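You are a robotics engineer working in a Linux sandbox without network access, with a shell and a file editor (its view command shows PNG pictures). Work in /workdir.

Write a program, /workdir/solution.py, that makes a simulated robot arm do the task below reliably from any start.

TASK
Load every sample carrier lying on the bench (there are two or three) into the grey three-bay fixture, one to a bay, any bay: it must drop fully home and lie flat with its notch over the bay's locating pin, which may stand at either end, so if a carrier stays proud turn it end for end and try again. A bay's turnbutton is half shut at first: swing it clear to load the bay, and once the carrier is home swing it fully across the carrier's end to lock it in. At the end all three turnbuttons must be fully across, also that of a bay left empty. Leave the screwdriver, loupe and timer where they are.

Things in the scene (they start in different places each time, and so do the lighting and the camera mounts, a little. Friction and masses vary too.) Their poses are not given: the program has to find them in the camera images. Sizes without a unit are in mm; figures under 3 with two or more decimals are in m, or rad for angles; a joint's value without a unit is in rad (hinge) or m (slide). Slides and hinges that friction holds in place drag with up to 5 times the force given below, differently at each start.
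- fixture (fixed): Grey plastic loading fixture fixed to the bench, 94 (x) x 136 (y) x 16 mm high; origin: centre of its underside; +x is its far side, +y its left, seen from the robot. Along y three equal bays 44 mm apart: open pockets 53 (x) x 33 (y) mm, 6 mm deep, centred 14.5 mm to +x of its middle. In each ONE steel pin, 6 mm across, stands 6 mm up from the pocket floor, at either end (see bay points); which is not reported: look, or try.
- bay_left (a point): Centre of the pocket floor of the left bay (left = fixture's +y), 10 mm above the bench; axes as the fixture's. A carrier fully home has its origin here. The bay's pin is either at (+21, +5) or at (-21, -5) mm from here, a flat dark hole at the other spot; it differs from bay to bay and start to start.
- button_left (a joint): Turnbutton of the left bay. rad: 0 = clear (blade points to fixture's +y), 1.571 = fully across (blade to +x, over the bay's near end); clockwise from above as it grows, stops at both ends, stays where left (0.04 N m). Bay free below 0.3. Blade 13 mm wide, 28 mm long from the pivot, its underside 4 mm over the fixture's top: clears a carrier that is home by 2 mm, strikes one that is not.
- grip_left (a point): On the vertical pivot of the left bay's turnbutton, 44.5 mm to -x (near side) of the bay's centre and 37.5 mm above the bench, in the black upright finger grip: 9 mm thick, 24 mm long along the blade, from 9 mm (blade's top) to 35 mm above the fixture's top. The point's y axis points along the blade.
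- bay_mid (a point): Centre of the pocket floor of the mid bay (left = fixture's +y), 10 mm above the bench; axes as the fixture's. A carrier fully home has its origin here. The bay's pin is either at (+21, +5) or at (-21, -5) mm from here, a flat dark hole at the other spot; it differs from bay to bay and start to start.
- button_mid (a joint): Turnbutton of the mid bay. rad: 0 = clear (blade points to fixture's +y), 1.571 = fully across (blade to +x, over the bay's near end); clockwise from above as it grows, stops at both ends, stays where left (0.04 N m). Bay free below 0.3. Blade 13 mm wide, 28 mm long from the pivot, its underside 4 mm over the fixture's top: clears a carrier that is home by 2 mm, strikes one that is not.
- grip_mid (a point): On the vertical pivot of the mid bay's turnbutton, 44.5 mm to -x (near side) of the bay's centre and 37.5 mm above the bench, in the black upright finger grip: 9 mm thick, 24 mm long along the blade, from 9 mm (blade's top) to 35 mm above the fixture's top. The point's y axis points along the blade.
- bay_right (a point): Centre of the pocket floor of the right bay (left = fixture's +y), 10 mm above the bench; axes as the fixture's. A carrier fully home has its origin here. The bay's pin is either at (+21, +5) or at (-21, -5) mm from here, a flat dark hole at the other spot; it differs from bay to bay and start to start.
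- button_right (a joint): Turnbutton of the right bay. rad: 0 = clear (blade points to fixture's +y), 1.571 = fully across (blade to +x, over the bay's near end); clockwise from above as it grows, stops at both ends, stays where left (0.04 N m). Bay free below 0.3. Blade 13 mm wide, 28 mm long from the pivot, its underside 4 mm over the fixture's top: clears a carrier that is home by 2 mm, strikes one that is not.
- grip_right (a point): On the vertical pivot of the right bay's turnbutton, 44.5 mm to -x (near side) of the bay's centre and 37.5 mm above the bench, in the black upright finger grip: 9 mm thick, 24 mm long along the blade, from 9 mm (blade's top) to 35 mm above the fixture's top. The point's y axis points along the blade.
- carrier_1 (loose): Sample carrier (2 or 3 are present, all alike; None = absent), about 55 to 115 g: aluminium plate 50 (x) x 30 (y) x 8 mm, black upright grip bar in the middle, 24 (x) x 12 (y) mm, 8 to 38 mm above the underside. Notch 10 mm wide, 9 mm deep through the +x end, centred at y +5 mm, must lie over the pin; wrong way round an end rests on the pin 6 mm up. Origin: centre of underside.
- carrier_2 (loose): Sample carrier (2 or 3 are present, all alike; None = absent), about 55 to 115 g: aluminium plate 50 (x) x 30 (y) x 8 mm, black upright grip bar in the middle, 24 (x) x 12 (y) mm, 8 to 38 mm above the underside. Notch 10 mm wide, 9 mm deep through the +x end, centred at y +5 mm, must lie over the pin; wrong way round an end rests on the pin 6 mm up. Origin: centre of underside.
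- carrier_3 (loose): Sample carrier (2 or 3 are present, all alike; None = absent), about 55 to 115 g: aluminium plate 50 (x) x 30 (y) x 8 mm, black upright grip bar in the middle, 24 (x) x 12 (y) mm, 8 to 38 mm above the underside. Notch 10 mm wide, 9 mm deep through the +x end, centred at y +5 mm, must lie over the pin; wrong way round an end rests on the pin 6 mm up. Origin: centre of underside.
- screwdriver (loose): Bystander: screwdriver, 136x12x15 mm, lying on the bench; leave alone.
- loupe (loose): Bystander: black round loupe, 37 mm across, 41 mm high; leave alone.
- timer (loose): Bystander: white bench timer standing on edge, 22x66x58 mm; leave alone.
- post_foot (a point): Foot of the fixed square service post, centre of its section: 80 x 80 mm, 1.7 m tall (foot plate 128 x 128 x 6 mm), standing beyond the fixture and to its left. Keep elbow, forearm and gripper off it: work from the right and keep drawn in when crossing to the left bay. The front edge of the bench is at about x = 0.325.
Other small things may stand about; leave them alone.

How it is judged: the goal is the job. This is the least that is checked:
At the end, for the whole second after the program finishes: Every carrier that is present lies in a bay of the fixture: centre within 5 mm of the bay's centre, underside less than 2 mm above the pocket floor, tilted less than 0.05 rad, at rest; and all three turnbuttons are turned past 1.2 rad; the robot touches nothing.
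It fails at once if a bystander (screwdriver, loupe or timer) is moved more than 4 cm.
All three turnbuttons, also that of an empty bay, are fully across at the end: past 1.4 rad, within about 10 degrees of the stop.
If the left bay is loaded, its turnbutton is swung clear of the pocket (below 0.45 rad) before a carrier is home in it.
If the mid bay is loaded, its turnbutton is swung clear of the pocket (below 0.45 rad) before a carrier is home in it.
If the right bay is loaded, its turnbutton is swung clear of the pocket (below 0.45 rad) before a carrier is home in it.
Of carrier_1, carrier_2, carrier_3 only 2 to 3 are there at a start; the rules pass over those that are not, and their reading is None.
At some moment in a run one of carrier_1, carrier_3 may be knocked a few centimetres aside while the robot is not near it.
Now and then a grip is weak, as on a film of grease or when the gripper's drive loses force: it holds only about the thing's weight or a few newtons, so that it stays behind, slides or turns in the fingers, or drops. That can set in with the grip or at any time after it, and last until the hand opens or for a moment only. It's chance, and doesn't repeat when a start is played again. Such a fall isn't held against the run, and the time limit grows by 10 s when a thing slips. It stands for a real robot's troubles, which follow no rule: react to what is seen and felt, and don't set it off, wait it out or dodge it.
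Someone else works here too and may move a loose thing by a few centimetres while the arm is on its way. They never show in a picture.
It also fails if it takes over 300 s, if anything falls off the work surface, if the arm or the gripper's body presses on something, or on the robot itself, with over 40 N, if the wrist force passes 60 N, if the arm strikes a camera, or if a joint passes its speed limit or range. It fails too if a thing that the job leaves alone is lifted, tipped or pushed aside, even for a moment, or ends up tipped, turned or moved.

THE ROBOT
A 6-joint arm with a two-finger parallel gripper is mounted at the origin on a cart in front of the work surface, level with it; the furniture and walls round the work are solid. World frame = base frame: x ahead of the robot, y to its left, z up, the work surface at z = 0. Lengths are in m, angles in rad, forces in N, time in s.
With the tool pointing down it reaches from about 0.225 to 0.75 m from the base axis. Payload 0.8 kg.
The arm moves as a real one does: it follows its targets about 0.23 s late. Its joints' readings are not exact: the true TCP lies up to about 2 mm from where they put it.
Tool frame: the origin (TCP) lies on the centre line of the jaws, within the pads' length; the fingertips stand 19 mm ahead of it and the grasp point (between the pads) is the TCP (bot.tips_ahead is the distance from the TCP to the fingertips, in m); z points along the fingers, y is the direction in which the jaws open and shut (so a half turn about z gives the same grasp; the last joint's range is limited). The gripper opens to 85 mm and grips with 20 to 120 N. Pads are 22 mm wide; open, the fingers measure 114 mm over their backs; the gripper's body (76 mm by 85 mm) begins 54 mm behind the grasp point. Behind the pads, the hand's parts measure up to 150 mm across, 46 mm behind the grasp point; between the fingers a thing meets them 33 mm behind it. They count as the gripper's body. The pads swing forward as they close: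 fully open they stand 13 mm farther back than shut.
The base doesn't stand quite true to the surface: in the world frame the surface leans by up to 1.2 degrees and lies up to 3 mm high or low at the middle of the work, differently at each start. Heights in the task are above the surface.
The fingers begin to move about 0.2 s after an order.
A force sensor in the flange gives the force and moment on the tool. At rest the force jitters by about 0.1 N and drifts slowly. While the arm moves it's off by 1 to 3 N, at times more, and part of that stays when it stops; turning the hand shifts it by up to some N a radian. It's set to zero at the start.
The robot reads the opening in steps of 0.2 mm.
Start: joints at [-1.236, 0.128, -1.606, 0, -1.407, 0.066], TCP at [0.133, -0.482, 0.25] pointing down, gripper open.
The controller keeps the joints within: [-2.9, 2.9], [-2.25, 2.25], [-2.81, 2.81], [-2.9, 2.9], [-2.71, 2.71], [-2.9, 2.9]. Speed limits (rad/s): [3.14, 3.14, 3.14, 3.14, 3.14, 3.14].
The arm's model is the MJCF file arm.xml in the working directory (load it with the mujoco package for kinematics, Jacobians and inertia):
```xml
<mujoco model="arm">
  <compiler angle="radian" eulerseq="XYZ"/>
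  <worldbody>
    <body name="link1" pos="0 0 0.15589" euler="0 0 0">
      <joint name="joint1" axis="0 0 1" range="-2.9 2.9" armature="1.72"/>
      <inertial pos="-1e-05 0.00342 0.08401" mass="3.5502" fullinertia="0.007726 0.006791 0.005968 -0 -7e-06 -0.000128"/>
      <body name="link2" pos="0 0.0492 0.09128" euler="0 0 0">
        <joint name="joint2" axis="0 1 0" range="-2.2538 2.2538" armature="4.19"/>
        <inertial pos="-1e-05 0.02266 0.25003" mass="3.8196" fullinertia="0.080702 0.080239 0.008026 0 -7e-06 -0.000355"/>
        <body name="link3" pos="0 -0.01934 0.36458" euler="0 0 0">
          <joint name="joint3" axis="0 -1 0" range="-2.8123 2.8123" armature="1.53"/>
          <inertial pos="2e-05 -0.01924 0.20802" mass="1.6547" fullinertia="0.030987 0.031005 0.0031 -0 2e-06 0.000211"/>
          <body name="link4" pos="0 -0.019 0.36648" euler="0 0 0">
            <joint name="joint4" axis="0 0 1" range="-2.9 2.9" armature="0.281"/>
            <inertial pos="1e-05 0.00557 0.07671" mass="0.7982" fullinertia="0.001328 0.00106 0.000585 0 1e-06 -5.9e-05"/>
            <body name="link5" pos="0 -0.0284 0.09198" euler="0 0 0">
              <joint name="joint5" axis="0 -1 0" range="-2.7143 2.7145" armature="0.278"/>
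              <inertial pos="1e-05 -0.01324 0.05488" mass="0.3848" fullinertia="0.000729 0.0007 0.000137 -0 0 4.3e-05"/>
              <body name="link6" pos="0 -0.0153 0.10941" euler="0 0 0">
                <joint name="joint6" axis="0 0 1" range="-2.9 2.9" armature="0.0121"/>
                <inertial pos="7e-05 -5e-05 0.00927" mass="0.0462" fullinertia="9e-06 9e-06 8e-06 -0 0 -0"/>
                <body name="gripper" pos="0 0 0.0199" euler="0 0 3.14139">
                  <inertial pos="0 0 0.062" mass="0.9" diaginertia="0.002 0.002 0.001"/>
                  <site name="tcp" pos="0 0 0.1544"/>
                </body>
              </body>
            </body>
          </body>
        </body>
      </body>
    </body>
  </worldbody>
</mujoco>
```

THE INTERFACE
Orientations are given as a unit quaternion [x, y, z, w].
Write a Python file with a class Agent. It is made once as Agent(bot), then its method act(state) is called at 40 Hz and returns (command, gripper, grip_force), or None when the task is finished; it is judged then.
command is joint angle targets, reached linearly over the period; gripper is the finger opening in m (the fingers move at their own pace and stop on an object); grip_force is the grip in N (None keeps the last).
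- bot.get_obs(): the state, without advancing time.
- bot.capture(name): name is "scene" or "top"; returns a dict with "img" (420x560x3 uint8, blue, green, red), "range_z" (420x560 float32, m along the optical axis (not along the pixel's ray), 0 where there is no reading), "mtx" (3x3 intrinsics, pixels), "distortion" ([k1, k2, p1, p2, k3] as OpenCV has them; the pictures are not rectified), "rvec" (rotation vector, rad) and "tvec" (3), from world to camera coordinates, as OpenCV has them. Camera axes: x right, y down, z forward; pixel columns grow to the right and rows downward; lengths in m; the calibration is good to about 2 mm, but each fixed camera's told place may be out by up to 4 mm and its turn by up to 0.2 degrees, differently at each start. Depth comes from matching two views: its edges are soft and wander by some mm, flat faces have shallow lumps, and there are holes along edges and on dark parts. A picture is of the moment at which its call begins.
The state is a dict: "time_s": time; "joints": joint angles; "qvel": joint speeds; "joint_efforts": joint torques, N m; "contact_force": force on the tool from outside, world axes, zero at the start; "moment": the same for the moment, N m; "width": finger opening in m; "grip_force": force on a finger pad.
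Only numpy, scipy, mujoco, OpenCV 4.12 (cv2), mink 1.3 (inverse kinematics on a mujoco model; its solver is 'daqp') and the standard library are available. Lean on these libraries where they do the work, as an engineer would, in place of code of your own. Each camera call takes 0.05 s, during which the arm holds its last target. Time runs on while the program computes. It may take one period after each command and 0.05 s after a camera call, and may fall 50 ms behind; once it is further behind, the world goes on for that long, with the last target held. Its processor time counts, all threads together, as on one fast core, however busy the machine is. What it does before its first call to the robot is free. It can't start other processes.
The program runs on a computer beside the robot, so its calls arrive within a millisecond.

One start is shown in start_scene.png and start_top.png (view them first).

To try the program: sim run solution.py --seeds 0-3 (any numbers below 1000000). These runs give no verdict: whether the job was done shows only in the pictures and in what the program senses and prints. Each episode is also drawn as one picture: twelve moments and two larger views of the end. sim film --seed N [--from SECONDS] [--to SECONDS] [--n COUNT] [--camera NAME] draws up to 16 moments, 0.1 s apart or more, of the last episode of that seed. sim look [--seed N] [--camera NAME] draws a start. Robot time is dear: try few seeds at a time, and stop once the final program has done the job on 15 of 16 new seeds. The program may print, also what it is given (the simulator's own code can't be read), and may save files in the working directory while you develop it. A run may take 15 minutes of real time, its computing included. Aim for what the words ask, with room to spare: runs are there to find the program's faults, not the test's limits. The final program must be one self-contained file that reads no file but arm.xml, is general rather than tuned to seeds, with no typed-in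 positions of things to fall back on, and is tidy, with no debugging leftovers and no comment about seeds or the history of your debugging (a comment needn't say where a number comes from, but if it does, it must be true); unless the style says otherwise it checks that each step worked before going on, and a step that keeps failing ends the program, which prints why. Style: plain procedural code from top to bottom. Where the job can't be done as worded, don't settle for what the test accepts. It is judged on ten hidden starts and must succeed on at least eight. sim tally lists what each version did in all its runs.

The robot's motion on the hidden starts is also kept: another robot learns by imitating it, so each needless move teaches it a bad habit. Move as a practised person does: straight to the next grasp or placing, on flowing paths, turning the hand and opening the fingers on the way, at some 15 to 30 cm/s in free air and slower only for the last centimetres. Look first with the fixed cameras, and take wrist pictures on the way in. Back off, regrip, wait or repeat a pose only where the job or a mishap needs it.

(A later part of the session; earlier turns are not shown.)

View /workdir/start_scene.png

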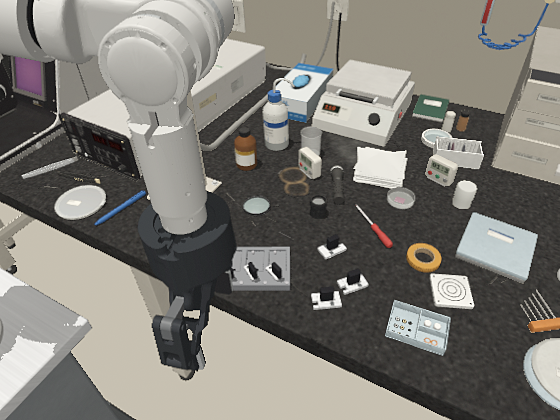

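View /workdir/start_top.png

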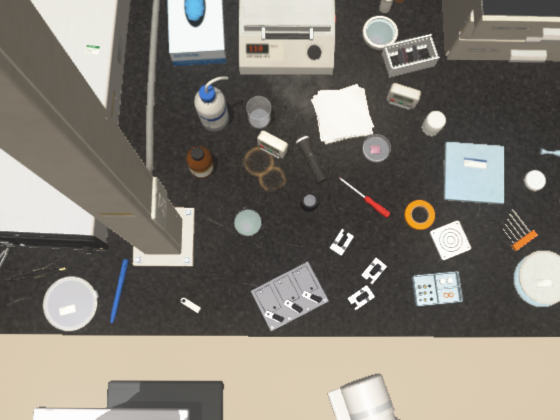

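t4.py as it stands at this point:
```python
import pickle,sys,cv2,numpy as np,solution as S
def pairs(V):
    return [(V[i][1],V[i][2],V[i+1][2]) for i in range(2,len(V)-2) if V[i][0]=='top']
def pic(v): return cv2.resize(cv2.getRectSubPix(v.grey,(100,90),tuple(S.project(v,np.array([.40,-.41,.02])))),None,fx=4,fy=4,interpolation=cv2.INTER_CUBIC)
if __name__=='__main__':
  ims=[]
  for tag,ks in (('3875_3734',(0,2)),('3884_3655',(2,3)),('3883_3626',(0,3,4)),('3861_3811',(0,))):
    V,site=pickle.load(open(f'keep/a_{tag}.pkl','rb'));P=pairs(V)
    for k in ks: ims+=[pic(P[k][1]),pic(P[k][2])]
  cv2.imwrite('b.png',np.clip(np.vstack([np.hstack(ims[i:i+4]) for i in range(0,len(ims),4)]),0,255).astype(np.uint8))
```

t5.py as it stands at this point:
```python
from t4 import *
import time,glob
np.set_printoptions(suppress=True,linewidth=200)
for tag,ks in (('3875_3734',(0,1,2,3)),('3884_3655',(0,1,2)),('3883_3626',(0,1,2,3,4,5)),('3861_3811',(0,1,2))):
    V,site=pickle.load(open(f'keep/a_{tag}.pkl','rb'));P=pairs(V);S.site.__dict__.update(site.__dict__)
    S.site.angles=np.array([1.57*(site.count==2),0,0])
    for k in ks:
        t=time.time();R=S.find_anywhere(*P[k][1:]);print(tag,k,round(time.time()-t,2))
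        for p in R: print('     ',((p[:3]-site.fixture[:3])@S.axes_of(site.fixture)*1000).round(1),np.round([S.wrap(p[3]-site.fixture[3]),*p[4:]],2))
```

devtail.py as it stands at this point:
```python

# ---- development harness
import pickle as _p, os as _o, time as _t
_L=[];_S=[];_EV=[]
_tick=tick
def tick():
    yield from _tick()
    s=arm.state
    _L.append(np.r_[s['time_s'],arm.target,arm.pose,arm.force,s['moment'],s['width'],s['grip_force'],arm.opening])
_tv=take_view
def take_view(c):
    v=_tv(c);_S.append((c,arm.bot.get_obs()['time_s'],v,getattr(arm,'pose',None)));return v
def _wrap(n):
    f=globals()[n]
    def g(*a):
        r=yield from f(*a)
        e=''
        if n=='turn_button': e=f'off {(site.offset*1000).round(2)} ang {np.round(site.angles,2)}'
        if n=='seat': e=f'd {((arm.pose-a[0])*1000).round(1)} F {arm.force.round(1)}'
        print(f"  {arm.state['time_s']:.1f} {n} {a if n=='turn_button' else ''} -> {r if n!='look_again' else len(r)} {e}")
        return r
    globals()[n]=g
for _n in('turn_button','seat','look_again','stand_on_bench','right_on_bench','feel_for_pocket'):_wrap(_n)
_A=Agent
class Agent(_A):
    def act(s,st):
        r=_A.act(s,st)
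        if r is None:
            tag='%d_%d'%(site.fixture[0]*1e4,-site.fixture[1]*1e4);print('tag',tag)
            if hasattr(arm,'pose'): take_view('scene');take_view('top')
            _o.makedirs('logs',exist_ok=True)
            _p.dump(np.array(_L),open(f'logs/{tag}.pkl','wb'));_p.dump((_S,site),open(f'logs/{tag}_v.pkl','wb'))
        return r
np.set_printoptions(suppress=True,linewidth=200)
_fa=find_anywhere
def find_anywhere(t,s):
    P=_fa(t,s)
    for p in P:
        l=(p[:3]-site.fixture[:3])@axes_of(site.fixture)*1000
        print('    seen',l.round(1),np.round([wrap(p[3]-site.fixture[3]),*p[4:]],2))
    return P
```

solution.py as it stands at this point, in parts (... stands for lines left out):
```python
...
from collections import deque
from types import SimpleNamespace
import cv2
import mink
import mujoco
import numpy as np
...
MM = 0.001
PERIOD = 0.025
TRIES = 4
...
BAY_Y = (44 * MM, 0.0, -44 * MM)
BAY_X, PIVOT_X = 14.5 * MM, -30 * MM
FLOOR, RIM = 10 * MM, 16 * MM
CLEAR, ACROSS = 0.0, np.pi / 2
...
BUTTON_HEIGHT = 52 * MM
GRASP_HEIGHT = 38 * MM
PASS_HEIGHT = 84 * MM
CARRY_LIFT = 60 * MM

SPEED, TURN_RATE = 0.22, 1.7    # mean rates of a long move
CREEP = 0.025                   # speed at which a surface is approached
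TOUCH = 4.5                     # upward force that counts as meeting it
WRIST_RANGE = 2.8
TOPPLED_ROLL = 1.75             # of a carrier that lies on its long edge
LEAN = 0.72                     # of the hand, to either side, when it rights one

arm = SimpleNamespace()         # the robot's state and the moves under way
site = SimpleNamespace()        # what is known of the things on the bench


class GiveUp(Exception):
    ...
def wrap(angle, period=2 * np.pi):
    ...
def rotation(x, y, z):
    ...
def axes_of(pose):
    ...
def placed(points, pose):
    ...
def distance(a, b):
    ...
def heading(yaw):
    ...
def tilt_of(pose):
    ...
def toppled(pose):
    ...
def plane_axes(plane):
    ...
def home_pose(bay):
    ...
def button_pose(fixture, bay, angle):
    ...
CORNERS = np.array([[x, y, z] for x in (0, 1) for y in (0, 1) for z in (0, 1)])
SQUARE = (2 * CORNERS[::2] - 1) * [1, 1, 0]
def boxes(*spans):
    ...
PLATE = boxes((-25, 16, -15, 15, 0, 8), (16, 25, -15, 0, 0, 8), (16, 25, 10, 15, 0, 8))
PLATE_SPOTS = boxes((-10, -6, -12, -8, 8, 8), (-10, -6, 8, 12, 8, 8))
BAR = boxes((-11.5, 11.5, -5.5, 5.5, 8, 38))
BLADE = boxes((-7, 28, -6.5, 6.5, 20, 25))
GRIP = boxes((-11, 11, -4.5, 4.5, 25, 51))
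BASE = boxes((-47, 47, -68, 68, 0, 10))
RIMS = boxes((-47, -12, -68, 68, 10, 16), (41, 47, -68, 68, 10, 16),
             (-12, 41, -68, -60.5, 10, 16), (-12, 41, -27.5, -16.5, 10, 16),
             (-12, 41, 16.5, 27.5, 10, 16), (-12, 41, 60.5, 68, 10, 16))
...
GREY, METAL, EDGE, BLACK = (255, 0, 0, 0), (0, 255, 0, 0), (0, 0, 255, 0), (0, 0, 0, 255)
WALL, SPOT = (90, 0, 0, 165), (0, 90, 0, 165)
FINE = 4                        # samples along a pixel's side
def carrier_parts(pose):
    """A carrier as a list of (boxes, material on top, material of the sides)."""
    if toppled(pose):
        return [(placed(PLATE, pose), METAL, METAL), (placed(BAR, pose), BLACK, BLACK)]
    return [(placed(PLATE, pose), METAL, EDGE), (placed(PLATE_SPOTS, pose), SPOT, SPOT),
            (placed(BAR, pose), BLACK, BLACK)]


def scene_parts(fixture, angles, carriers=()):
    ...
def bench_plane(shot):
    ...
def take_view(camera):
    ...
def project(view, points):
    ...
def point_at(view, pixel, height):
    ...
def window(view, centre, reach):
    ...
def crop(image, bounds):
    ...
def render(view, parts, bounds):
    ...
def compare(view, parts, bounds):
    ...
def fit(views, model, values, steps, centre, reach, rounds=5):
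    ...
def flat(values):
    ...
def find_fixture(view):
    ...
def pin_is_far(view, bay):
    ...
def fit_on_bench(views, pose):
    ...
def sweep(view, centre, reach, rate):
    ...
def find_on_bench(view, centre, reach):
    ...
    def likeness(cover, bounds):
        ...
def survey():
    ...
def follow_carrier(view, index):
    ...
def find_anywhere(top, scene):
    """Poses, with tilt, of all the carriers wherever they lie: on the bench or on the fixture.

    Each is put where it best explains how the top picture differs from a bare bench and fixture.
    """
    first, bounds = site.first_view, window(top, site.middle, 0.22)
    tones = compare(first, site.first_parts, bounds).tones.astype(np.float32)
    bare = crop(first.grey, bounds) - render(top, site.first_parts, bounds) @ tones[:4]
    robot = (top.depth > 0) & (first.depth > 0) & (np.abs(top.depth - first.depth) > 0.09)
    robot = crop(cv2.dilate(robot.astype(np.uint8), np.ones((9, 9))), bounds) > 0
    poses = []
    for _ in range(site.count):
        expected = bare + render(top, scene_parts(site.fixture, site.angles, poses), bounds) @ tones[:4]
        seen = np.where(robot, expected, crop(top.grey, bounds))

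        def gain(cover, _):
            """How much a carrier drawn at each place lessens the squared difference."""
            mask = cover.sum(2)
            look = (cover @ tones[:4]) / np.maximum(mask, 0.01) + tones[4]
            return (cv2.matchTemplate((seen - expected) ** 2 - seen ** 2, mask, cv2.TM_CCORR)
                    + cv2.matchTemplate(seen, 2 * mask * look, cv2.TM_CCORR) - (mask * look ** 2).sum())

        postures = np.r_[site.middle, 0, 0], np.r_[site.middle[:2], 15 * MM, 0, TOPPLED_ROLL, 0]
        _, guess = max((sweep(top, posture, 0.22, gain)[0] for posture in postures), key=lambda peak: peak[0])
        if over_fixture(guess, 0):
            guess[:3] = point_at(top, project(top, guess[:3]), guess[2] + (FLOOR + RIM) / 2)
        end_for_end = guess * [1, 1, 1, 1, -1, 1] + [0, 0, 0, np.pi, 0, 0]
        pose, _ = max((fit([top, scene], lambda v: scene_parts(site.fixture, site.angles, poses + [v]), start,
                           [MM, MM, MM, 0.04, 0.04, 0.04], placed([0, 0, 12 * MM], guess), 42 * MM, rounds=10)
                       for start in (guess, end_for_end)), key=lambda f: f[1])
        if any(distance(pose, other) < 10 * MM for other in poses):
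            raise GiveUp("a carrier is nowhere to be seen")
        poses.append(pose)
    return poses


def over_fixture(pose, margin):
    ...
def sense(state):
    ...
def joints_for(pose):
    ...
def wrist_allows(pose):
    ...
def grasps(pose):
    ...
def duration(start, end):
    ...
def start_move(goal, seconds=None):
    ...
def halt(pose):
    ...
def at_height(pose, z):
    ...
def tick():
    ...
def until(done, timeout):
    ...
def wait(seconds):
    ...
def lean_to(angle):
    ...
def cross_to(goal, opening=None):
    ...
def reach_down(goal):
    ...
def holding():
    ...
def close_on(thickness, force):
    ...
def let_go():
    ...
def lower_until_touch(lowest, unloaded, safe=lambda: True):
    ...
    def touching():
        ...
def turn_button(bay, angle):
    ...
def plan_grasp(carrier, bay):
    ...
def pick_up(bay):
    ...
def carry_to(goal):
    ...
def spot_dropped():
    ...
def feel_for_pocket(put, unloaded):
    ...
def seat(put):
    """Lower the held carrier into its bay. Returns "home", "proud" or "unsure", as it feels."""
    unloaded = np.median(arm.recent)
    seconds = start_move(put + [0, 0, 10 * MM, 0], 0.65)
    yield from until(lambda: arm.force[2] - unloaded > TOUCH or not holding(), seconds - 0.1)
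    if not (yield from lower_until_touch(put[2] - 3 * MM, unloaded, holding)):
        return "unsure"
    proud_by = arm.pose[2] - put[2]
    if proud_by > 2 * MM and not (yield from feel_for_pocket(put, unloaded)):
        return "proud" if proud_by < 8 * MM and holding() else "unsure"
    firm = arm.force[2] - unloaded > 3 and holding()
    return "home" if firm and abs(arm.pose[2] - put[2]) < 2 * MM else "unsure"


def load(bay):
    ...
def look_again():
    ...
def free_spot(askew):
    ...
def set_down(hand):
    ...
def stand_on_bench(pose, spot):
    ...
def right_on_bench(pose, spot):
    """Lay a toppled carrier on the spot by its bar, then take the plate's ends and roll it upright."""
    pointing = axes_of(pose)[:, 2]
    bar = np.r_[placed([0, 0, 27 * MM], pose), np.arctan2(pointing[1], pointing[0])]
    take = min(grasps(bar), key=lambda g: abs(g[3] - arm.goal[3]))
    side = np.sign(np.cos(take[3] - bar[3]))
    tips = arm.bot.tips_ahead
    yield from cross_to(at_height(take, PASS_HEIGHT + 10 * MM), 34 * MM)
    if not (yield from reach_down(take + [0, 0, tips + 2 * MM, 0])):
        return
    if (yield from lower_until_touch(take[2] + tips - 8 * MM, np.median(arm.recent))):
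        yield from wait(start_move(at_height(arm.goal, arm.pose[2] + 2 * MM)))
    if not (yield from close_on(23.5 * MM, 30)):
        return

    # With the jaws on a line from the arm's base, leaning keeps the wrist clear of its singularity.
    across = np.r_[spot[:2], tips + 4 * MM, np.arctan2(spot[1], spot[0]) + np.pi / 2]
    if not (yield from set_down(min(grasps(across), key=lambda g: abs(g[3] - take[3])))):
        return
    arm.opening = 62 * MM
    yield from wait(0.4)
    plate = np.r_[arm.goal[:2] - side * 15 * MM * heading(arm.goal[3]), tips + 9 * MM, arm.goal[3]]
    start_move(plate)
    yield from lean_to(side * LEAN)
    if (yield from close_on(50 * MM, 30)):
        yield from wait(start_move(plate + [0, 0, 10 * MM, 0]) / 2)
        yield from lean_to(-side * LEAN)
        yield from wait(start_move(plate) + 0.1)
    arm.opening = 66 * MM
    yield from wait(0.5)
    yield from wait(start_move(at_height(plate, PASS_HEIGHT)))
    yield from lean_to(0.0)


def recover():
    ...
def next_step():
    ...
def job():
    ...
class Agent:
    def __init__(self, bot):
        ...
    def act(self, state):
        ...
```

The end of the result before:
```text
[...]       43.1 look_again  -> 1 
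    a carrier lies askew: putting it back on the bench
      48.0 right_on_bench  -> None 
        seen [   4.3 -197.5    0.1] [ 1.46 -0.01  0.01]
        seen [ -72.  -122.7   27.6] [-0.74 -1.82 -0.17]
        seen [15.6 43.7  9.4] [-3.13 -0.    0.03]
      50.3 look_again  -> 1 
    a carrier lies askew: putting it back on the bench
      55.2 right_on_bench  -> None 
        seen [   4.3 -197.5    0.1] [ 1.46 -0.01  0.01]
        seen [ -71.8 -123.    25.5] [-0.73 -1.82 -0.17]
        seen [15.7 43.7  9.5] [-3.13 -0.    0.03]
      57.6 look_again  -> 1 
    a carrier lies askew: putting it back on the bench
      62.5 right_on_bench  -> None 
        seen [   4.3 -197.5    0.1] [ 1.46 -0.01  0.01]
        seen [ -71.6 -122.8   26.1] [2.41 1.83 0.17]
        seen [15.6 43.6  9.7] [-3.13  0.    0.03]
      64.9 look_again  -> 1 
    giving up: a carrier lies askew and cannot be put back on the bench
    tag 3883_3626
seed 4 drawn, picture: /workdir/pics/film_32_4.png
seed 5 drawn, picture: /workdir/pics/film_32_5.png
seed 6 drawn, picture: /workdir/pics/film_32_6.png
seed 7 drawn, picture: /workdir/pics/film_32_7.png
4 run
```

```bash
cd /workdir; cp logs/3875_3734_v.pkl keep/b_3875_3734.pkl; cp logs/3883_3626_v.pkl keep/b_3883_3626.pkl; python - <<'E'
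s=open('solution.py').read()
def rep(a,b):
    global s
    assert s.count(a)==1,a
    s=s.replace(a,b)
rep("""        return [(placed(PLATE, pose), METAL, METAL), (placed(BAR, pose), BLACK, BLACK)]""",
"""        edge_on_top = [0, 2, 1, 3, 4, 6, 5, 7] if pose[4] > 0 else [2, 0, 3, 1, 6, 4, 7, 5]
        return [(placed(BAR, pose), BLACK, BLACK), (placed(PLATE[:, edge_on_top], pose), METAL, EDGE)]""")
rep("""TOPPLED_ROLL = 1.75             # of a carrier that lies on its long edge
""","""TOPPLED_ROLL = 1.86             # of a carrier that lies on its long edge and the tip of its bar
TOPPLED_HEIGHT = 16.7 * MM      # of its origin
""")
rep("np.r_[site.middle[:2], 15 * MM, 0,","np.r_[site.middle[:2], TOPPLED_HEIGHT, 0,")
rep("""    robot = (top.depth""","""    tones[2] = tones[1] / 2     # upright carriers show too little of their edges to tell
    robot = (top.depth""")
rep("""        poses.append(pose)
""","""        if toppled(pose) and not over_fixture(placed([0, 0, 15 * MM], pose), 20 * MM):
            pose = np.r_[point_at(top, project(top, pose[:3]), TOPPLED_HEIGHT), pose[3],
                         np.sign(pose[4]) * TOPPLED_ROLL, 0]
        poses.append(pose)
""")
rep("lower_until_touch(take[2] + tips - 8 * MM","lower_until_touch(take[2] + tips - 10 * MM")
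rep("""    proud_by = arm.pose[2] - put[2]
    if proud_by > 2 * MM and not (yield from feel_for_pocket(put, unloaded)):
        return "proud" if proud_by < 8 * MM and holding() else "unsure"
""","""    if 2 * MM < arm.pose[2] - put[2] < 8 * MM and not (yield from feel_for_pocket(put, unloaded)):
        return "proud" if holding() else "unsure"
""")
open('solution.py','w').write(s)
d=open('devtail.py').read().replace("_p.dump((_S,site)","_p.dump((_S[:2]+_S[2:][-16:],site)")
open('devtail.py','w').write(d)
E
cat > t5.py <<'E'
from t4 import *
import time,glob
np.set_printoptions(suppress=True,linewidth=200)
ims=[]
for tag,ks in (('a_3875_3734',(2,)),('a_3884_3655',(2,)),('a_3883_3626',(3,)),('b_3875_3734',(2,3)),('b_3883_3626',(2,3))):
    V,site=pickle.load(open(f'keep/{tag}.pkl','rb'));P=pairs(V);S.site.__dict__.update(site.__dict__)
    S.site.angles=np.array([1.57*(site.count==2),0,0])
    for k in ks:
        t=time.time();R=S.find_anywhere(*P[k][1:]);print(tag,k,round(time.time()-t,2))
        for p in R:
          if S.toppled(p):
            print('     ',((p[:3]-site.fixture[:3])@S.axes_of(site.fixture)*1000).round(1),np.round([S.wrap(p[3]-site.fixture[3]),*p[4:]],2))
            for v in P[k][1:]:
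                c=S.project(v,p[:3]).round();im=cv2.resize(cv2.getRectSubPix(v.grey,(49,49),tuple(c)),None,fx=8,fy=8,interpolation=cv2.INTER_CUBIC).clip(0,255).astype(np.uint8);im=cv2.cvtColor(im,cv2.COLOR_GRAY2BGR)
                for b in list(S.placed(S.PLATE,p))+list(S.placed(S.BAR,p)):
                    cv2.polylines(im,[cv2.convexHull(((S.project(v,b)-c+24.5)*8).astype(np.int32))],True,(0,0,255))
                ims.append(im)
while len(ims)%4: ims.append(ims[0]*0)
cv2.imwrite('b.png',np.vstack([np.hstack(ims[i:i+4]) for i in range(0,len(ims),4)]))
E
python t5.py
```

View /workdir/b.png

```text
a_3875_3734 2 0.57
      [ 12.1 -85.8  16.7] [-0.18  1.86  0.  ]
a_3884_3655 2 0.97
      [ 13.1 -41.7  24.8] [-3.14  1.74 -0.03]
a_3883_3626 3 1.04
      [ 14.5 -47.5  25.6] [ 2.9   1.64 -0.  ]
b_3875_3734 2 0.61
      [  9.6 -90.8  16.7] [-0.11  1.86  0.  ]
b_3875_3734 3 0.59
      [  9.5 -90.8  16.7] [-0.11  1.86  0.  ]
b_3883_3626 2 0.92
      [ -66.1 -114.5   16.7] [-0.62  1.86  0.  ]
b_3883_3626 3 0.96
      [ -66.1 -114.5   16.7] [-0.62  1.86  0.  ]
```

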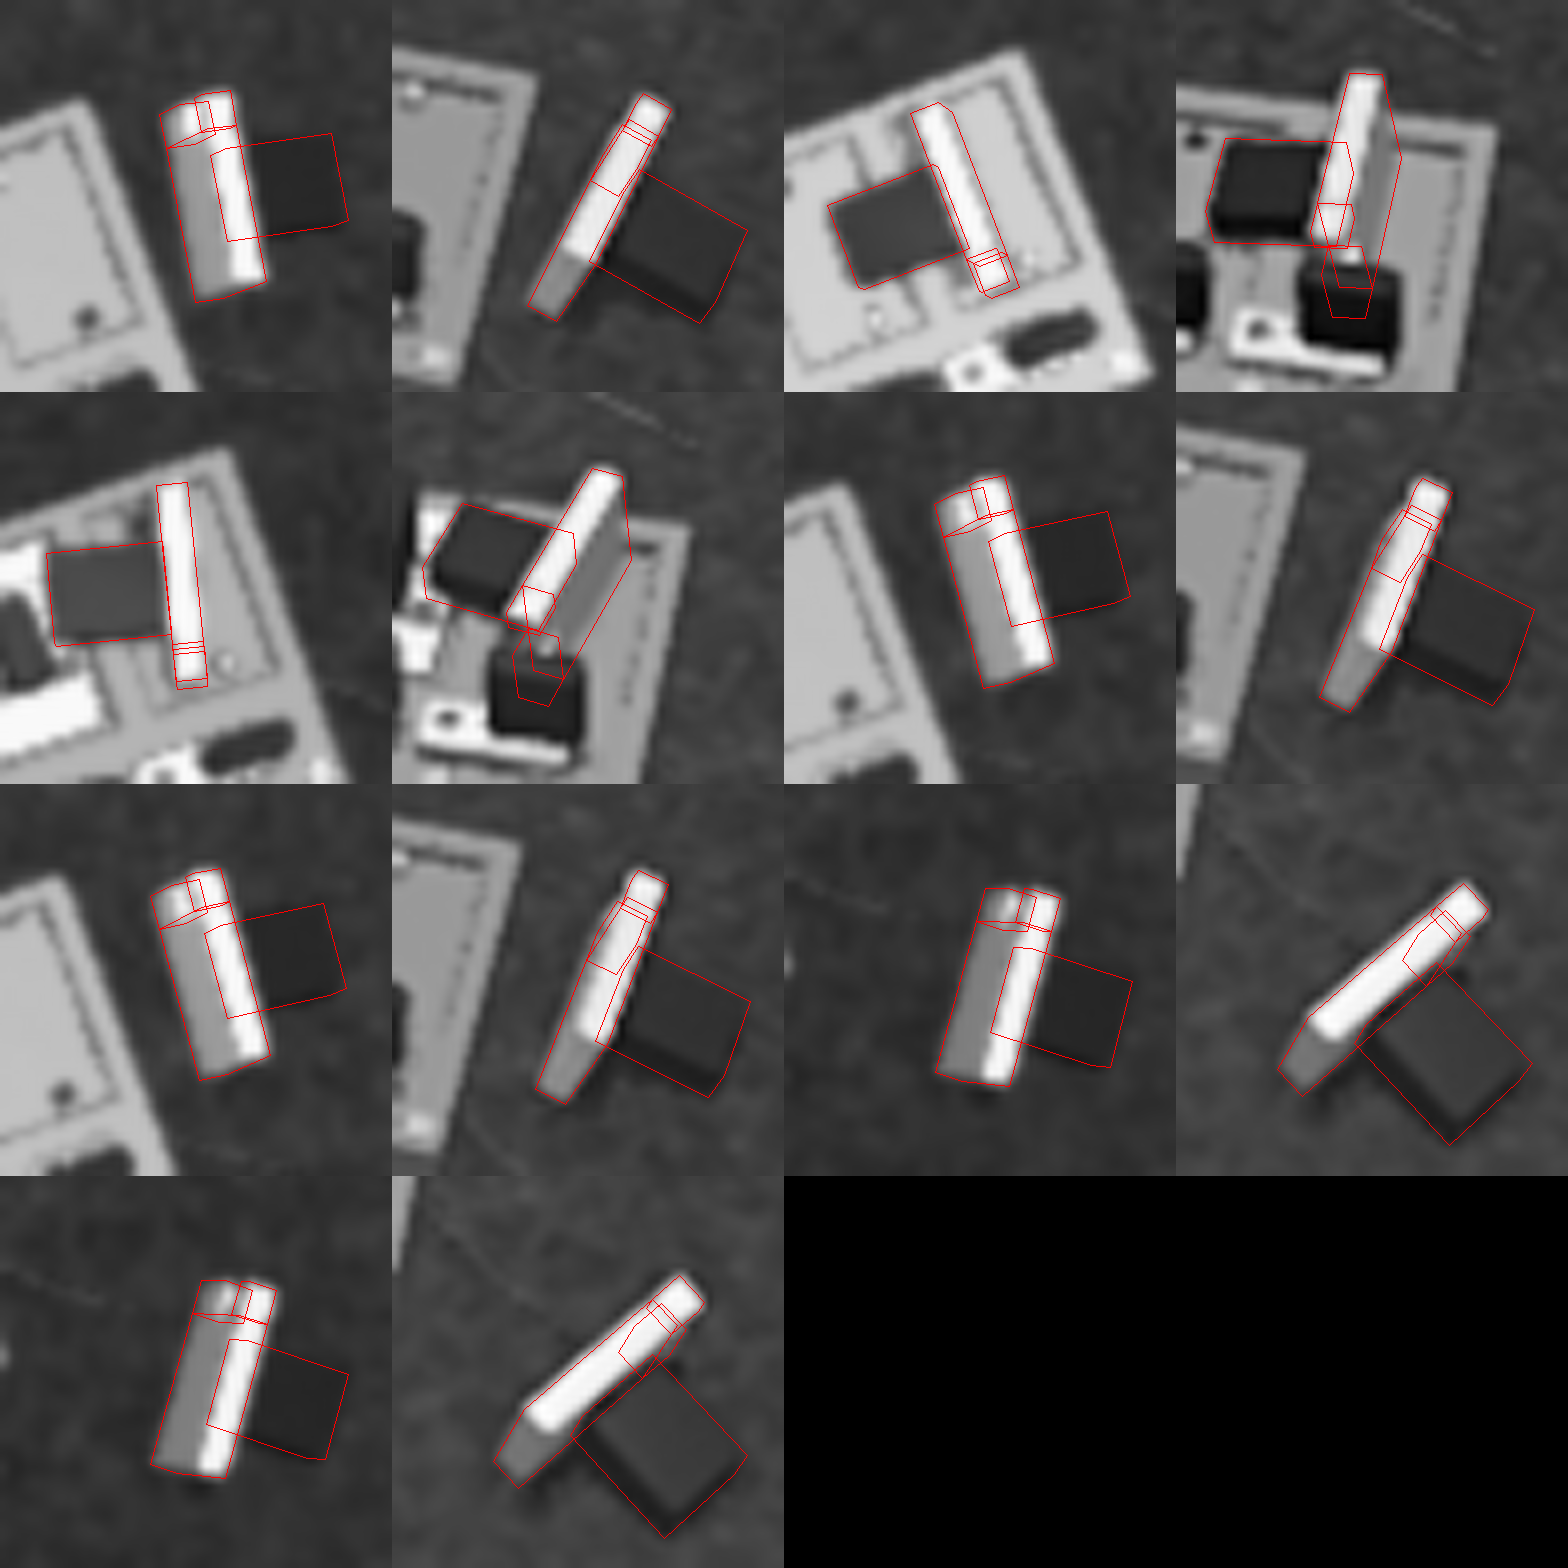

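```bash
cd /workdir; cat solution.py devtail.py inject.py > inj.py; sim run inj.py --seeds 4,7,10 | grep -v "turn_button.*True\|seen"
cat solution.py devtail.py > pin.py; cat >> pin.py <<'E'
_pf=pin_is_far
def pin_is_far(v,b): return _pf(v,b) != (b==1)
E
sim run pin.py --seeds 11 | grep -v "turn_button.*True"
```

```text
seed 4: ran (69.39 s, 2.37 s of it while the program computed)
  peaks (forces smoothed over 0.04 s; joint_speed as a share of its limit): {'wrist_N': 13.19, 'joint_speed': 0.58}
  printed:
      inject drop -0.075 13.9
    the carrier slipped from the fingers
      16.3 look_again  -> 1 
    a carrier lies askew: putting it back on the bench
      21.9 stand_on_bench  -> None 
      24.4 look_again  -> 0 
      30.5 seat  -> home d [ 0.4 -0.3  0.   0.5] F [-0.3  9.1 10.5]
      inject drop -0.1 34.1
      34.5 seat  -> unsure d [  7.7 -25.2  52.1 -41.9] F [2.1 6.2 0.8]
    the carrier was not felt to go home
      36.3 look_again  -> 1 
    a carrier lies askew: putting it back on the bench
      50.0 right_on_bench  -> None 
      52.4 look_again  -> 0 
      58.9 seat  -> home d [ 0.4 -0.3 -0.1 -0. ] F [ 5.3  0.7 11. ]
    done: 2 carriers home, all turnbuttons across
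    tag 3875_3734
seed 7: ran (102.77 s, 6.19 s of it while the program computed)
  peaks (forces smoothed over 0.04 s; joint_speed as a share of its limit): {'wrist_N': 14.58, 'joint_speed': 0.59}; upsets: ['carrier_1 knocked at 35.4 s']
  printed:
      inject drop 0.0 13.2
      13.5 seat  -> unsure d [   7.   -19.8   52.1 -101.2] F [-5.2  1.2 -0.8]
    the carrier was not felt to go home
      15.0 look_again  -> 1 
    a carrier lies askew: putting it back on the bench
      20.9 stand_on_bench  -> None 
      23.5 look_again  -> 0 
      30.2 seat  -> home d [ 0.5 -0.4  0.1  0.1] F [-7.8  2.7 14.8]
      inject drop -0.1 33.6
    the carrier slipped from the fingers
      36.0 look_again  -> 1 
    a carrier lies askew: putting it back on the bench
      49.8 right_on_bench  -> None 
      51.9 look_again  -> 0 
      58.4 seat  -> home d [ 0.4 -0.4 -0.2  0. ] F [-6.8  2.4 10.1]
      inject drop -0.065 62.6
      63.0 seat  -> unsure d [   3.1  -10.7   52.1 -112.6] F [-5.2  1.8  0.6]
    the carrier was not felt to go home
      64.7 look_again  -> 2 
    a carrier lies askew: putting it back on the bench
      78.7 right_on_bench  -> None 
      81.0 look_again  -> 0 
      88.1 seat  -> home d [ 0.4 -0.4 -0.1  0.1] F [-6.3  2.3 10.1]
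    done: 3 carriers home, all turnbuttons across
    tag 3883_3626
seed 10: ran (47.5 s, 6.0 s of it while the program computed)
  peaks (forces smoothed over 0.04 s; joint_speed as a share of its limit): {'wrist_N': 8.71, 'joint_speed': 0.67}; upsets: ['carrier_1 knocked at 23.2 s']
  printed:
      inject drop -0.05 13.2
    the carrier slipped from the fingers
      15.5 look_again  -> 1 
    a carrier lies askew: putting it back on the bench
      21.5 stand_on_bench  -> None 
      24.0 look_again  -> 0 
    no carrier could be gripped
      29.2 look_again  -> 0 
    no carrier could be gripped
      34.4 look_again  -> 0 
    no carrier could be gripped
      39.8 look_again  -> 0 
    no carrier could be gripped
      45.1 look_again  -> 0 
    giving up: loading bay 0 keeps failing
    tag 3924_3818
seed 4 drawn, picture: /workdir/pics/film_35_4.png
seed 7 drawn, picture: /workdir/pics/film_35_7.png
seed 10 drawn, picture: /workdir/pics/film_35_10.png
3 run
seed 11: ran (48.07 s, 0.22 s of it while the program computed)
  peaks (forces smoothed over 0.04 s; joint_speed as a share of its limit): {'wrist_N': 18.76, 'joint_speed': 0.7}
  printed:
      14.6 seat  -> home d [ 0.7 -0.7 -0.   0.5] F [-3.4  4.3 12.9]
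      22.5 feel_for_pocket  -> False 
      22.5 seat  -> proud d [-0.2  1.3  5.6  2.2] F [-0.5  3.   7.9]
    the carrier stays proud: turning it end for end
      26.1 seat  -> home d [ 0.6 -0.7 -0.1  0.5] F [ 1.7  3.1 11.3]
    the carrier slipped from the fingers
      33.4 seat  -> home d [ 0.4 -0.4 -0.2  0.1] F [2.1 2.9 9.1]
    done: 3 carriers home, all turnbuttons across
    tag 3730_3759
seed 11 drawn, picture: /workdir/pics/film_36_11.png
1 run
```

```bash
cd /workdir; cp logs/3924_3818_v.pkl keep/c_3924_3818.pkl; python pl.py logs/3924_3818.pkl 24 35 a.png; cat > t6.py <<'E'
from t4 import *
np.set_printoptions(suppress=True,linewidth=200,precision=4)
V,site=pickle.load(open('keep/c_3924_3818.pkl','rb'));S.site.__dict__.update(site.__dict__)
print(site.loose,site.fixture)
ims=[]
for c,t,v,p in V[-6:-2]:
    print(c,t,p,[S.fit_on_bench([v],q) for q in site.loose])
    ims.append(cv2.resize(cv2.getRectSubPix(v.grey,(160,130),tuple(S.project(v,np.array([.42,-.48,.02])))),None,fx=5,fy=5,interpolation=cv2.INTER_CUBIC))
cv2.imwrite('b.png',np.vstack([np.hstack(ims[:2]),np.hstack(ims[2:])]).clip(0,255).astype(np.uint8))
E
python t6.py
```

View /workdir/b.png

```text
[array([ 0.4231, -0.5324,  0.    ,  3.8715]), array([ 0.4945, -0.4931,  0.    ,  6.1254]), array([ 0.4502, -0.5507,  0.    ,  0.6224])] [ 0.3925 -0.3819  0.      0.2917]
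scene 40.8417 [ 0.2339 -0.2311  0.1211 -2.4111] [(array([ 0.4231, -0.5324,  0.    ,  3.8727]), np.float64(0.625897883894966)), (array([ 0.4945, -0.4931,  0.    ,  6.1367]), np.float64(0.9424606202955813)), (array([ 0.4503, -0.5507,  0.    ,  0.6205]), np.float64(0.7547894916518751))]
scene 42.8167 [ 0.4138 -0.5166  0.0853 -2.4108] [(array([ 0.4231, -0.5324,  0.    ,  3.8701]), np.float64(0.605310527447833)), (array([ 0.494 , -0.4936,  0.    ,  6.1667]), np.float64(0.3033319929829902)), (array([ 0.4503, -0.5507,  0.    ,  0.6204]), np.float64(0.7025943101053089))]
top 45.1167 [ 0.2339 -0.2311  0.1211 -2.4102] [(array([ 0.423 , -0.5323,  0.    ,  3.8696]), np.float64(0.6253278177781085)), (array([ 0.4945, -0.493 ,  0.    ,  6.1231]), np.float64(0.9055474644601645)), (array([ 0.4502, -0.5506,  0.    ,  0.6221]), np.float64(0.6967879177667533))]
scene 45.1667 [ 0.2339 -0.2311  0.1211 -2.4102] [(array([ 0.4231, -0.5324,  0.    ,  3.8726]), np.float64(0.6257851087823962)), (array([ 0.4945, -0.4931,  0.    ,  6.1366]), np.float64(0.9445220393072887)), (array([ 0.4503, -0.5507,  0.    ,  0.6205]), np.float64(0.7546762198597361))]
```

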